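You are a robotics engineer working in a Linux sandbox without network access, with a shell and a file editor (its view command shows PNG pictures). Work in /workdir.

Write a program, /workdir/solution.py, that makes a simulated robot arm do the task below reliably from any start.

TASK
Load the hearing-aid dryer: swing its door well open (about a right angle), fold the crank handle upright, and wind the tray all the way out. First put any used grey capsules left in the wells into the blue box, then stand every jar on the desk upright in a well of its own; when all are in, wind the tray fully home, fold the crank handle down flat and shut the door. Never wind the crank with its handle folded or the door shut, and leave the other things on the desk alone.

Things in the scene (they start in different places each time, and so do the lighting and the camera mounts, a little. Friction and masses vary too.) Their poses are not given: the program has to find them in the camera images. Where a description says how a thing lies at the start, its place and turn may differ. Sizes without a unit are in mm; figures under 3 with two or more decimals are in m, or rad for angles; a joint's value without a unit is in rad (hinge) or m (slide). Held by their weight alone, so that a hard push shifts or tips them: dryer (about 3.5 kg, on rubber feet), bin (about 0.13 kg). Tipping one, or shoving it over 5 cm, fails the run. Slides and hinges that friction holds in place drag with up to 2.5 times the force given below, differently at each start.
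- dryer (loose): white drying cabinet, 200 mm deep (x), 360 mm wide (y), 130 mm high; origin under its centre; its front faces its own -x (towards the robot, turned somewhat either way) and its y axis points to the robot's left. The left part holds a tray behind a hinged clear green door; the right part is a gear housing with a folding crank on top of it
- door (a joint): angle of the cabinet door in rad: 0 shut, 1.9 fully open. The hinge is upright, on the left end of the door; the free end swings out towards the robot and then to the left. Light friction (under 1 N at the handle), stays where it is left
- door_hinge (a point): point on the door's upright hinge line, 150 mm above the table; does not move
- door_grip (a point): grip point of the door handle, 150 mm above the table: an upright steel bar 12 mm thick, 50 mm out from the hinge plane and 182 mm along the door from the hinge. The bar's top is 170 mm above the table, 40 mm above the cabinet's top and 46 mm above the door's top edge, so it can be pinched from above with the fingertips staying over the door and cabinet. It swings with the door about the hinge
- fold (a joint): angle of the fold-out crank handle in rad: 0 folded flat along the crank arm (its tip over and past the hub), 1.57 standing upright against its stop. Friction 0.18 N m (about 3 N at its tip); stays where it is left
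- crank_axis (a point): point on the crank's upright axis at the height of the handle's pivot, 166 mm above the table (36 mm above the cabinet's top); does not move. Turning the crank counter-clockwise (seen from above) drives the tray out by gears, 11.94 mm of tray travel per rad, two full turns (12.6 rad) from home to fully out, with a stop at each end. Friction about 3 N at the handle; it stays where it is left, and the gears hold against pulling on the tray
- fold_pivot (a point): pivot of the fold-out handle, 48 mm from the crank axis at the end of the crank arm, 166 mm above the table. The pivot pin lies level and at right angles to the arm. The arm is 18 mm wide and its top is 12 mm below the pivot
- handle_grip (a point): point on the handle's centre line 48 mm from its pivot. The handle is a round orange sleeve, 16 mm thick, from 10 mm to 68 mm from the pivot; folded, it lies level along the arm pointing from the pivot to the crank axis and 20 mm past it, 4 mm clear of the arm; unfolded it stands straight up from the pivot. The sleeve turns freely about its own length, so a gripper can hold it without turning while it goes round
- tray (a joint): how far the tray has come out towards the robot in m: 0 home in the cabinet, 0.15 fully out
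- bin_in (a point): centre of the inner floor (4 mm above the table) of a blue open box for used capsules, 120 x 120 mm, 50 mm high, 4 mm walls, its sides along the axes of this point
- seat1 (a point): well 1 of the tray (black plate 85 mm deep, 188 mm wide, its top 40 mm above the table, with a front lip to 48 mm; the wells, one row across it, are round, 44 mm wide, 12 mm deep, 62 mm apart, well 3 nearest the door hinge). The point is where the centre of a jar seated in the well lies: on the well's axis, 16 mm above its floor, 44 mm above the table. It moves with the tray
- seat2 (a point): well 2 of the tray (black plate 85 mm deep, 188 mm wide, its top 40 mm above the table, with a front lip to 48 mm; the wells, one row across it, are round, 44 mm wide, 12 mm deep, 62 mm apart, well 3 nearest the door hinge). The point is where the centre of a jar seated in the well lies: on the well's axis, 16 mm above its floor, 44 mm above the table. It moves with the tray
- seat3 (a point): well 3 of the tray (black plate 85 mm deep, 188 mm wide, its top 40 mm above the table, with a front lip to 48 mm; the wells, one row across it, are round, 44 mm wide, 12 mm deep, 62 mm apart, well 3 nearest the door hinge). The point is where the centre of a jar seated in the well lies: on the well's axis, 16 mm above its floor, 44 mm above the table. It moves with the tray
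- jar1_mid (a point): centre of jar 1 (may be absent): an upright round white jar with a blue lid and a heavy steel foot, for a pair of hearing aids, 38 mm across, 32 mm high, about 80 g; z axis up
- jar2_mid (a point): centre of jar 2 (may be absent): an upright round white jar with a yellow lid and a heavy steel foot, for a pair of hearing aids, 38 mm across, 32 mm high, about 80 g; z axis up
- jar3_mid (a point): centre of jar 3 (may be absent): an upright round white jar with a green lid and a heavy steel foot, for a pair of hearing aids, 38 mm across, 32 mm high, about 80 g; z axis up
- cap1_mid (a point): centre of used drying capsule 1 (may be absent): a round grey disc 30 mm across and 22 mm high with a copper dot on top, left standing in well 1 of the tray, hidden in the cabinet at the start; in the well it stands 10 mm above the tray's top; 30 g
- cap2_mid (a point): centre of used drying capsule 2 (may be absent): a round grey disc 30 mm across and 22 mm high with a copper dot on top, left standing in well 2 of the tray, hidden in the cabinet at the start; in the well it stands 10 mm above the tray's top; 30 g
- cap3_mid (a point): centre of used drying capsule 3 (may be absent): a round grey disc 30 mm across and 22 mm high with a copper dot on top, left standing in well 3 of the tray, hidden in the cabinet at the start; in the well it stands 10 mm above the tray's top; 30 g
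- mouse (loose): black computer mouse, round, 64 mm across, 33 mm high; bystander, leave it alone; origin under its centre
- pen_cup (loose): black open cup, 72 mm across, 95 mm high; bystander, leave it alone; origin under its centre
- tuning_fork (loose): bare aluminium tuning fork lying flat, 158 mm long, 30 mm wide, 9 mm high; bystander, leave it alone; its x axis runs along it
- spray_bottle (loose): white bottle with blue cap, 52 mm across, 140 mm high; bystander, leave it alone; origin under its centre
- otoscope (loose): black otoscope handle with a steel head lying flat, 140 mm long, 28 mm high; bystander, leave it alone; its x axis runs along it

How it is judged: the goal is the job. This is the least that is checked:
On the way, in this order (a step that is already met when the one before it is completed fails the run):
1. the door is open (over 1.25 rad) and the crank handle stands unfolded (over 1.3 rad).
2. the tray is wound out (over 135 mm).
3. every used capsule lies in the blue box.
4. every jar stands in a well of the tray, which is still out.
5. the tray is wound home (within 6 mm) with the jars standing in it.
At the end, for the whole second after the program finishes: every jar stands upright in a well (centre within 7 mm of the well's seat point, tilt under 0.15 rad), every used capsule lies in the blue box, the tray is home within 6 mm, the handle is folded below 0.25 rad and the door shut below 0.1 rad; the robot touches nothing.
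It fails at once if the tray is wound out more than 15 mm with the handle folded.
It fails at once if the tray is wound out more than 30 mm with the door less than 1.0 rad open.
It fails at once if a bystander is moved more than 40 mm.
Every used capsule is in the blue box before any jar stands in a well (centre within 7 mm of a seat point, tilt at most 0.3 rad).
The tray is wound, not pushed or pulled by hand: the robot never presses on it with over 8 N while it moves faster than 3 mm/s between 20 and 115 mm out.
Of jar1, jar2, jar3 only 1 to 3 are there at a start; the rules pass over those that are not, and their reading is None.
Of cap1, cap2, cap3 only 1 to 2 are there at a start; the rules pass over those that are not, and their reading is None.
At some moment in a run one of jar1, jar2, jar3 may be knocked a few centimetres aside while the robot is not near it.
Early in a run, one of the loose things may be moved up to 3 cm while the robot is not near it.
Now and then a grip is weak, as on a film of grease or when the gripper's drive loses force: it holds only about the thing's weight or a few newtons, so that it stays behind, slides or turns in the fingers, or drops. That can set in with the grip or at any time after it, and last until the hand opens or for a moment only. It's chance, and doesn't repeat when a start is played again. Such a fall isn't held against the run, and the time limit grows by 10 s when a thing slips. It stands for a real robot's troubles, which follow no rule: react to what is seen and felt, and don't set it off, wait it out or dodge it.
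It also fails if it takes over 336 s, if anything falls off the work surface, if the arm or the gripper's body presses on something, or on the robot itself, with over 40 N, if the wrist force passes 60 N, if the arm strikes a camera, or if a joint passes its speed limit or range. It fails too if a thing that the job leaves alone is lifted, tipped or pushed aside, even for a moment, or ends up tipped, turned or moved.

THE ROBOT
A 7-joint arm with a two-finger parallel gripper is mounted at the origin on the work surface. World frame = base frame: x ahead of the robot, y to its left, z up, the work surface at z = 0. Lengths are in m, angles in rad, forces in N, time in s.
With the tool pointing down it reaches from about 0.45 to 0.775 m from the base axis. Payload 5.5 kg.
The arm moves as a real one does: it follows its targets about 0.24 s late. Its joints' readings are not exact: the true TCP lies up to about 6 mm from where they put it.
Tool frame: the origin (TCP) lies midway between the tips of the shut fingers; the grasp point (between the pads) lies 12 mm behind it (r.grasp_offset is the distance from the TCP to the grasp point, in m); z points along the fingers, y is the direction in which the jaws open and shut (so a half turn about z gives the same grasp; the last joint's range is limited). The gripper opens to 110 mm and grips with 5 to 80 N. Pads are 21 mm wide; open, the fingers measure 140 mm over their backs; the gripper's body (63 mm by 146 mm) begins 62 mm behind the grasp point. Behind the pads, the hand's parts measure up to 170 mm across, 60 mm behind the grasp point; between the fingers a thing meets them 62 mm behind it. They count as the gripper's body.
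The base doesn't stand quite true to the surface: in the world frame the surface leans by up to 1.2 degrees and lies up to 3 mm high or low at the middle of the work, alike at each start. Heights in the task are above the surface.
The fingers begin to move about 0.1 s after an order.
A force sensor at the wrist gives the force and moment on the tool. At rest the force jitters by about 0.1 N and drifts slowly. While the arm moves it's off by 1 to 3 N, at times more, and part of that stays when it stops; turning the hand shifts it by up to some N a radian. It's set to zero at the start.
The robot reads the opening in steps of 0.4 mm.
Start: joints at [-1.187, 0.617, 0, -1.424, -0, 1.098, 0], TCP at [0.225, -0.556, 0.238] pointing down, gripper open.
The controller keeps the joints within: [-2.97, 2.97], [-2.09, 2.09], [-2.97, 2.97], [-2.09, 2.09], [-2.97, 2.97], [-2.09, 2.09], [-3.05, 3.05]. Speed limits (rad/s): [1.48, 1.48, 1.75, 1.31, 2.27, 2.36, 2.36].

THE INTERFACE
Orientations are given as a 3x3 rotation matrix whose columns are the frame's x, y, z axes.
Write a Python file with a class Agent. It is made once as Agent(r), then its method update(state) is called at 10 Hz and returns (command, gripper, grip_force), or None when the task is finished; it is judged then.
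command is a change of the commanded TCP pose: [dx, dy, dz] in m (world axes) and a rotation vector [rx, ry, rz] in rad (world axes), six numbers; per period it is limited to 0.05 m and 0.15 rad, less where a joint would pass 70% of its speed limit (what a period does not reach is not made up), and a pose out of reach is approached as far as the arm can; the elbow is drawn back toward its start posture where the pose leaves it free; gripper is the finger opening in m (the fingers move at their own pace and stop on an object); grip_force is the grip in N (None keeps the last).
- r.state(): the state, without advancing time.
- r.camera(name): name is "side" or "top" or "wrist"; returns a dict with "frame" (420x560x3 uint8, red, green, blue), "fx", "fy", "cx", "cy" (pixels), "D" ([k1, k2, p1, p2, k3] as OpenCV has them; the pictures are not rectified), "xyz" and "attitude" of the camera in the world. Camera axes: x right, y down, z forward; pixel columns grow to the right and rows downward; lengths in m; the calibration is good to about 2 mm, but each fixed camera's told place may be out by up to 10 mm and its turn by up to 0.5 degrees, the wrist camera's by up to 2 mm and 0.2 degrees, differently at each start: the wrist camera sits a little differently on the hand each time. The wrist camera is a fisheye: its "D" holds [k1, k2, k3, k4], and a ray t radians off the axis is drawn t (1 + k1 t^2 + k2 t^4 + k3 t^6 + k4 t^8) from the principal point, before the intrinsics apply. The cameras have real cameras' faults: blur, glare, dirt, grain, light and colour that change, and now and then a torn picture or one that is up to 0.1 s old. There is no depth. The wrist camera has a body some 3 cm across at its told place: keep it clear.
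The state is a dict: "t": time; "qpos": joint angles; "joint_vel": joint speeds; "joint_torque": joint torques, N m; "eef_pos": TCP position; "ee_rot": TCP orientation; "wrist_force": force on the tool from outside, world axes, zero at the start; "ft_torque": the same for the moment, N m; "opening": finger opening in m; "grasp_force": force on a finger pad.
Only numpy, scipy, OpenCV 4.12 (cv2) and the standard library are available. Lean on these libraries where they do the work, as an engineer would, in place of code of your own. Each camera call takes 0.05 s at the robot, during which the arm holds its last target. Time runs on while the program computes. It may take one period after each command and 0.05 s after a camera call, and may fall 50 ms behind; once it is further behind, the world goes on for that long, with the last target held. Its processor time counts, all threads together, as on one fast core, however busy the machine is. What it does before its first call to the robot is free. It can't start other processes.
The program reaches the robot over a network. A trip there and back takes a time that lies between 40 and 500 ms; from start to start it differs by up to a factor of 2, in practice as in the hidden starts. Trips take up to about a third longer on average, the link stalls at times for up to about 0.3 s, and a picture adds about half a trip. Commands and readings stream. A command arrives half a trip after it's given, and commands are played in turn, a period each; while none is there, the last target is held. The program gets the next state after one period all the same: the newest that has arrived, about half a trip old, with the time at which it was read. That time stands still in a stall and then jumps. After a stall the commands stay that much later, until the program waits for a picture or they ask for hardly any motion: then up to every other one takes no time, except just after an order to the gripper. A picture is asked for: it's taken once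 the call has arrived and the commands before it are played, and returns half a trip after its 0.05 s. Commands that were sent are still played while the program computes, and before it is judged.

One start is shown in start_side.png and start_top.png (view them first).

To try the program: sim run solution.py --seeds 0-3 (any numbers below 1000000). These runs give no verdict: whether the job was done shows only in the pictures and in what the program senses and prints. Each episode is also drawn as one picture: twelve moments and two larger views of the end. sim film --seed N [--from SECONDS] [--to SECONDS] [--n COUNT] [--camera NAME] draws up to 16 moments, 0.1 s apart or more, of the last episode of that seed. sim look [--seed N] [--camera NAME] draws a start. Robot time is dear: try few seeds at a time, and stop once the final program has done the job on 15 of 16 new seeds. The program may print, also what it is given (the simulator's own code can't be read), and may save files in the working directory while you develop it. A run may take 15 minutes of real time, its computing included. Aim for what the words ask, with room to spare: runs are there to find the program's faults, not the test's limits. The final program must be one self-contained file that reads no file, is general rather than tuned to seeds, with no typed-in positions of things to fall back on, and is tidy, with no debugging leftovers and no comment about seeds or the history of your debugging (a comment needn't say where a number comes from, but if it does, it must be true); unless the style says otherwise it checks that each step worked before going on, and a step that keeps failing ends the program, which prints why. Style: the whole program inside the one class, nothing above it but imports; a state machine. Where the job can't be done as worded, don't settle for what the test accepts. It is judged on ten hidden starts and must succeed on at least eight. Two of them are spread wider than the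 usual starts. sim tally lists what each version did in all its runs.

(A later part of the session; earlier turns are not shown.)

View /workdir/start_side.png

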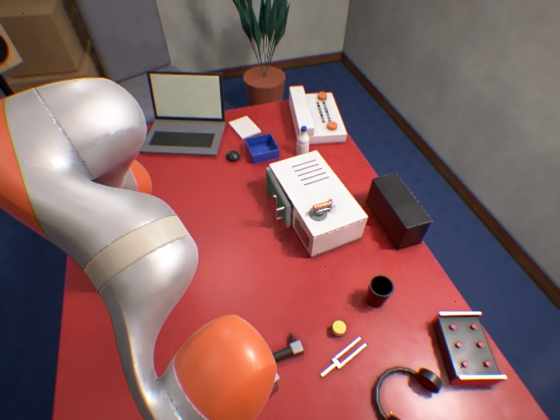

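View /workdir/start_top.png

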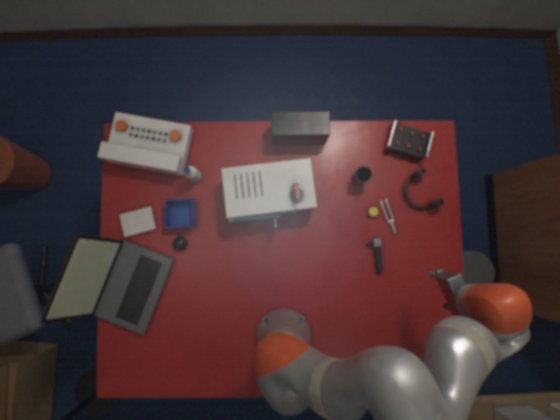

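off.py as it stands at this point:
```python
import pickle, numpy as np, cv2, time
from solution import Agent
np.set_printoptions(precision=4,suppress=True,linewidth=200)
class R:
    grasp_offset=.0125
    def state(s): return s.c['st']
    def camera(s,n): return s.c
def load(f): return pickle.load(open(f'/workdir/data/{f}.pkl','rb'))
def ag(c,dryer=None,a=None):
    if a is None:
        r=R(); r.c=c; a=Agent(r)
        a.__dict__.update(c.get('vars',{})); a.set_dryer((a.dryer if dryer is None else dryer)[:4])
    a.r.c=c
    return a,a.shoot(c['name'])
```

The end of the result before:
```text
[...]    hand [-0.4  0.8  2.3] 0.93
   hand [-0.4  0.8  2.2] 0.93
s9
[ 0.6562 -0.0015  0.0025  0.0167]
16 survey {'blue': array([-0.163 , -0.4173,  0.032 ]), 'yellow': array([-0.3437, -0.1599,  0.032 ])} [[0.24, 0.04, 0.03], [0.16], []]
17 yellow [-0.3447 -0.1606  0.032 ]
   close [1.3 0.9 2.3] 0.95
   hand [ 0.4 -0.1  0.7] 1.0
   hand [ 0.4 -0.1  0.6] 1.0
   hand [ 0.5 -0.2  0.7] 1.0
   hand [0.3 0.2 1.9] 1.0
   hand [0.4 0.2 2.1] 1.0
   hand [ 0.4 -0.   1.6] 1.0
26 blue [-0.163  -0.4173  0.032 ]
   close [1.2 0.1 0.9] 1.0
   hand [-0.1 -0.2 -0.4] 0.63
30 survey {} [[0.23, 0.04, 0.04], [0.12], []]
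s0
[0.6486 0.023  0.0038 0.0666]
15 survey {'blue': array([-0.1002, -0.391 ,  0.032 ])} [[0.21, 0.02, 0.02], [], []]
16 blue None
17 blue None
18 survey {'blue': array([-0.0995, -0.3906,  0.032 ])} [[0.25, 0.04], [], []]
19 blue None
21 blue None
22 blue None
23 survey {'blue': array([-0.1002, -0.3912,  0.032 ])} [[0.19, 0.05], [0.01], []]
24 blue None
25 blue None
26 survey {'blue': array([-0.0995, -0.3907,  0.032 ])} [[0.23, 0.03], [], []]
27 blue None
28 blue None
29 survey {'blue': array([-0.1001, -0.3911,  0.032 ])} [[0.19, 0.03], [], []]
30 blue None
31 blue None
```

```bash
cd /workdir; sim film --seed 8 --from 100.5 --to 108.8 --n 4 --camera wrist; python3 - <<'E'
from off import *
sh,log=load('s8'); a,_=ag(sh[18])
for l in log:
    if 100<l[0]['t']<107.2: print(round(l[0]['t'],2),a.to_local(l[0]['eef_pos']),l[0]['wrist_force'].round(1),l[0]['ft_torque'].round(2),l[0]['opening'],round(l[0]['grasp_force'],1))
L=[l[0] for l in log if 47<l[0]['t']<57]; F=np.array([l['wrist_force'] for l in L]); T=np.array([l['ft_torque'] for l in L]); print(np.linalg.lstsq(np.c_[F,np.ones(len(F))],T)[0])
E
cp $(ls -t pics/part* | head -1) m.png
```

View /workdir/m.png

```text
picture: /workdir/pics/part_4_8.png
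100.1 [-0.211  -0.4305  0.0245] [-0.2  0.5 -0.5] [ 0.01 -0.   -0.01] 0.055836 0.0
100.19 [-0.211  -0.4306  0.0236] [-0.2  0.4 -0.4] [ 0.  0. -0.] 0.055836 0.0
100.31 [-0.211  -0.4306  0.023 ] [-0.3  0.4 -0.2] [-0. -0. -0.] 0.055836 0.0
100.41 [-0.211  -0.4307  0.0228] [-0.5  0.4 -0.2] [ 0.    0.   -0.01] 0.055836 0.0
100.51 [-0.211  -0.4307  0.0227] [-0.4  0.4 -0. ] [ 0.01  0.01 -0.  ] 0.051084 0.0
100.61 [-0.211  -0.4307  0.0226] [-0.6  0.4  1.3] [0.04 0.05 0.01] 0.037224 20.0
100.71 [-0.2109 -0.4307  0.0226] [-0.8  0.6  1.8] [ 0.07  0.07 -0.01] 0.037224 20.0
100.79 [-0.2109 -0.4307  0.0226] [-0.8  0.7  2.1] [0.07 0.1  0.01] 0.037224 20.0
100.91 [-0.2109 -0.4307  0.0226] [-0.9  0.7  2.1] [ 0.07  0.11 -0.02] 0.037224 20.0
101.0 [-0.211  -0.4307  0.0226] [-1.   0.7  2.1] [ 0.07  0.1  -0.  ] 0.037224 20.0
101.1 [-0.211  -0.4307  0.0227] [-0.4  0.3 -0.8] [-0.   -0.   -0.01] 0.037224 20.0
101.21 [-0.211  -0.4306  0.0236] [-0.5  0.5 -1.1] [ 0.01 -0.    0.  ] 0.037224 20.0
101.31 [-0.211  -0.4306  0.0253] [-0.1  0.5 -1. ] [ 0.01  0.01 -0.  ] 0.037224 20.0
101.41 [-0.211  -0.4306  0.028 ] [-0.5  0.5 -1.3] [ 0.01  0.   -0.01] 0.037224 20.0
101.51 [-0.2109 -0.4306  0.0314] [-0.4  0.6 -0.5] [-0.01  0.02 -0.01] 0.037224 20.0
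101.6 [-0.2109 -0.4306  0.0348] [-0.2  0.4 -1.1] [ 0.01 -0.   -0.02] 0.037224 20.0
101.7 [-0.2109 -0.4306  0.0386] [-0.6  0.5 -0.9] [ 0.01  0.01 -0.02] 0.037224 20.0
101.8 [-0.2108 -0.4305  0.042 ] [-0.4 -0.  -0.6] [ 0.01 -0.   -0.01] 0.037224 20.0
101.9 [-0.2108 -0.4305  0.0445] [-0.4  0.2 -0.6] [ 0.01  0.   -0.01] 0.037224 20.0
102.0 [-0.2108 -0.4305  0.046 ] [-0.3  0.4 -1. ] [ 0.01 -0.01 -0.01] 0.037224 20.0
102.11 [-0.2108 -0.4305  0.0468] [-0.2  0.6 -1. ] [-0.01 -0.01 -0.  ] 0.037224 20.0
102.21 [-0.2108 -0.4305  0.0472] [-0.5  0.4 -1. ] [ 0.02  0.   -0.01] 0.037224 20.0
102.31 [-0.2108 -0.4305  0.0474] [-0.4  0.4 -1. ] [-0.    0.01 -0.01] 0.037224 20.0
102.4 [-0.2109 -0.4304  0.0479] [-0.7  0.6 -1.4] [ 0.01  0.   -0.  ] 0.037224 20.0
102.51 [-0.2109 -0.4304  0.0511] [-0.2  0.1 -2. ] [-0.01  0.   -0.  ] 0.037224 20.0
102.59 [-0.2108 -0.4303  0.0565] [-0.6  0.2 -2.3] [-0.    0.01 -0.02] 0.037224 20.0
102.7 [-0.2107 -0.4304  0.0677] [ 0.2  0.3 -2.1] [-0.    0.   -0.01] 0.037224 20.0
102.8 [-0.2105 -0.4304  0.081 ] [-0.1  0.2 -0.6] [-0.    0.01 -0.01] 0.037224 20.0
102.91 [-0.2103 -0.4303  0.0964] [-0.4  0.3 -0.2] [-0.    0.   -0.01] 0.037224 20.0
103.01 [-0.2102 -0.4295  0.1091] [-0.9 -0.5 -0.4] [-0.04  0.01 -0.  ] 0.037224 20.0
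103.11 [-0.21   -0.4259  0.1183] [-0.3 -1.6 -0.4] [-0.06  0.01 -0.02] 0.037224 20.0
103.19 [-0.2097 -0.4195  0.1231] [-0.3 -1.1  0.5] [-0.09 -0.   -0.  ] 0.037224 20.0
103.3 [-0.2089 -0.4061  0.1263] [-0.7 -0.3  0.1] [-0.05  0.01  0.01] 0.037224 20.0
103.41 [-0.2079 -0.389   0.1279] [-0.4  0.  -1.1] [-0.02 -0.01 -0.  ] 0.037224 20.0
103.5 [-0.207  -0.3728  0.1284] [ 0.2 -0.1 -0.7] [-0.02 -0.02 -0.01] 0.037224 20.0
103.61 [-0.2059 -0.3528  0.1286] [-0.6 -0.2 -0.9] [-0.01 -0.   -0.01] 0.037224 20.0
103.71 [-0.205  -0.3338  0.1286] [-0.7  0.5 -0.9] [-0.   -0.   -0.01] 0.037224 20.0
103.81 [-0.204  -0.3146  0.1286] [-0.2  0.6 -1.4] [-0.01 -0.01 -0.01] 0.037224 20.0
103.91 [-0.2031 -0.2953  0.1284] [-0.4  1.2 -0.8] [-0.    0.01 -0.  ] 0.037224 20.0
104.0 [-0.2023 -0.2775  0.1283] [ 0.1  0.7 -1.1] [0.01 0.01 0.  ] 0.037224 20.0
104.09 [-0.2015 -0.2598  0.1282] [-0.4  0.5 -0.3] [ 0.   -0.   -0.01] 0.037224 20.0
104.21 [-0.2005 -0.2372  0.128 ] [-0.   0.3 -0.3] [ 0.01  0.   -0.02] 0.037224 20.0
104.3 [-0.1997 -0.2194  0.1278] [-0.7  0.1 -0.7] [-0.01  0.   -0.01] 0.037224 20.0
104.39 [-0.1989 -0.2017  0.1277] [ 0.   0.5 -0.4] [-0.01  0.   -0.01] 0.037224 20.0
104.51 [-0.1978 -0.1791  0.1275] [-1.3 -0.2 -0.9] [-0.   -0.01 -0.01] 0.037224 20.0
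104.61 [-0.197  -0.1597  0.1273] [-0.9  0.1 -1.1] [ 0.01  0.   -0.01] 0.037224 20.0
104.69 [-0.1962 -0.1436  0.1272] [-0.5  0.4 -0.9] [-0.  0. -0.] 0.037224 20.0
104.81 [-0.1952 -0.121   0.127 ] [-0.9  1.  -0.7] [-0.01 -0.   -0.02] 0.037224 20.0
104.9 [-0.1944 -0.1033  0.1269] [-0.4 -0.1 -0.5] [ 0.01 -0.01  0.01] 0.037224 20.0
104.99 [-0.1936 -0.0856  0.1267] [-0.2  0.6 -0.6] [ 0.   -0.01 -0.  ] 0.037224 20.0
105.1 [-0.1927 -0.0646  0.1265] [-0.5 -0.1 -0.6] [-0.    0.   -0.01] 0.037224 20.0
105.2 [-0.1917 -0.0453  0.1264] [ 0.3  1.  -0.2] [-0.   -0.   -0.03] 0.037224 20.0
105.31 [-0.1908 -0.0243  0.1262] [-0.5  0.2 -0.9] [-0.   -0.01 -0.01] 0.037224 20.0
105.4 [-0.19   -0.0066  0.1261] [-1.4 -0.3 -1.3] [-0. -0. -0.] 0.037224 20.0
105.5 [-0.1892  0.0127  0.1259] [-1.2  0.6 -1.5] [ 0.01 -0.01 -0.03] 0.037224 20.0
105.6 [-0.1883  0.032   0.1257] [-0.8  0.  -0.3] [ 0.01 -0.01 -0.  ] 0.037224 20.0
105.71 [-0.1873  0.053   0.1256] [-1.   0.5  0.1] [-0.01  0.   -0.01] 0.037224 20.0
105.81 [-0.1864  0.0723  0.1254] [-0.7  0.4 -1.7] [ 0.   -0.01 -0.01] 0.037224 20.0
105.9 [-0.1857  0.0895  0.1247] [-1.   1.  -0.6] [ 0.06  0.01 -0.01] 0.037224 20.0
105.99 [-0.1851  0.1044  0.1216] [-1.   0.9  0. ] [ 0.07  0.01 -0.01] 0.037224 20.0
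106.11 [-0.1847  0.1181  0.1131] [-0.5  1.2 -0.2] [ 0.08  0.01 -0.01] 0.037224 20.0
106.21 [-0.1847  0.1247  0.1036] [ 0.1  0.9 -0.5] [ 0.05 -0.   -0.01] 0.037224 20.0
106.31 [-0.1848  0.1282  0.0955] [-0.5  1.3 -1.1] [ 0.02  0.01 -0.01] 0.037224 20.0
106.41 [-0.185   0.1299  0.0905] [-0.2  0.5 -1.1] [ 0.02  0.01 -0.02] 0.037224 20.0
106.49 [-0.185   0.1307  0.0881] [-0.6  0.3 -1.2] [-0.   -0.   -0.01] 0.037224 20.0
106.6 [-0.185   0.1312  0.0864] [-0.1  0.7 -1.1] [ 0.01 -0.01 -0.01] 0.037224 20.0
106.7 [-0.185   0.1314  0.0856] [ 0.   0.4 -0.8] [-0.01  0.01 -0.02] 0.037224 20.0
106.81 [-0.185   0.1315  0.0852] [-0.2  0.4 -0.7] [ 0.01 -0.   -0.01] 0.037224 20.0
107.1 [-0.185   0.1316  0.085 ] [-0.2  0.4 -0.8] [-0.   -0.02  0.  ] 0.037224 20.0
[[ 0.0031 -0.1745  0.0003]
 [ 0.2022 -0.0146  0.0018]
 [-0.0165 -0.0281 -0.0006]
 [-0.0936  0.6423  0.0345]]
```

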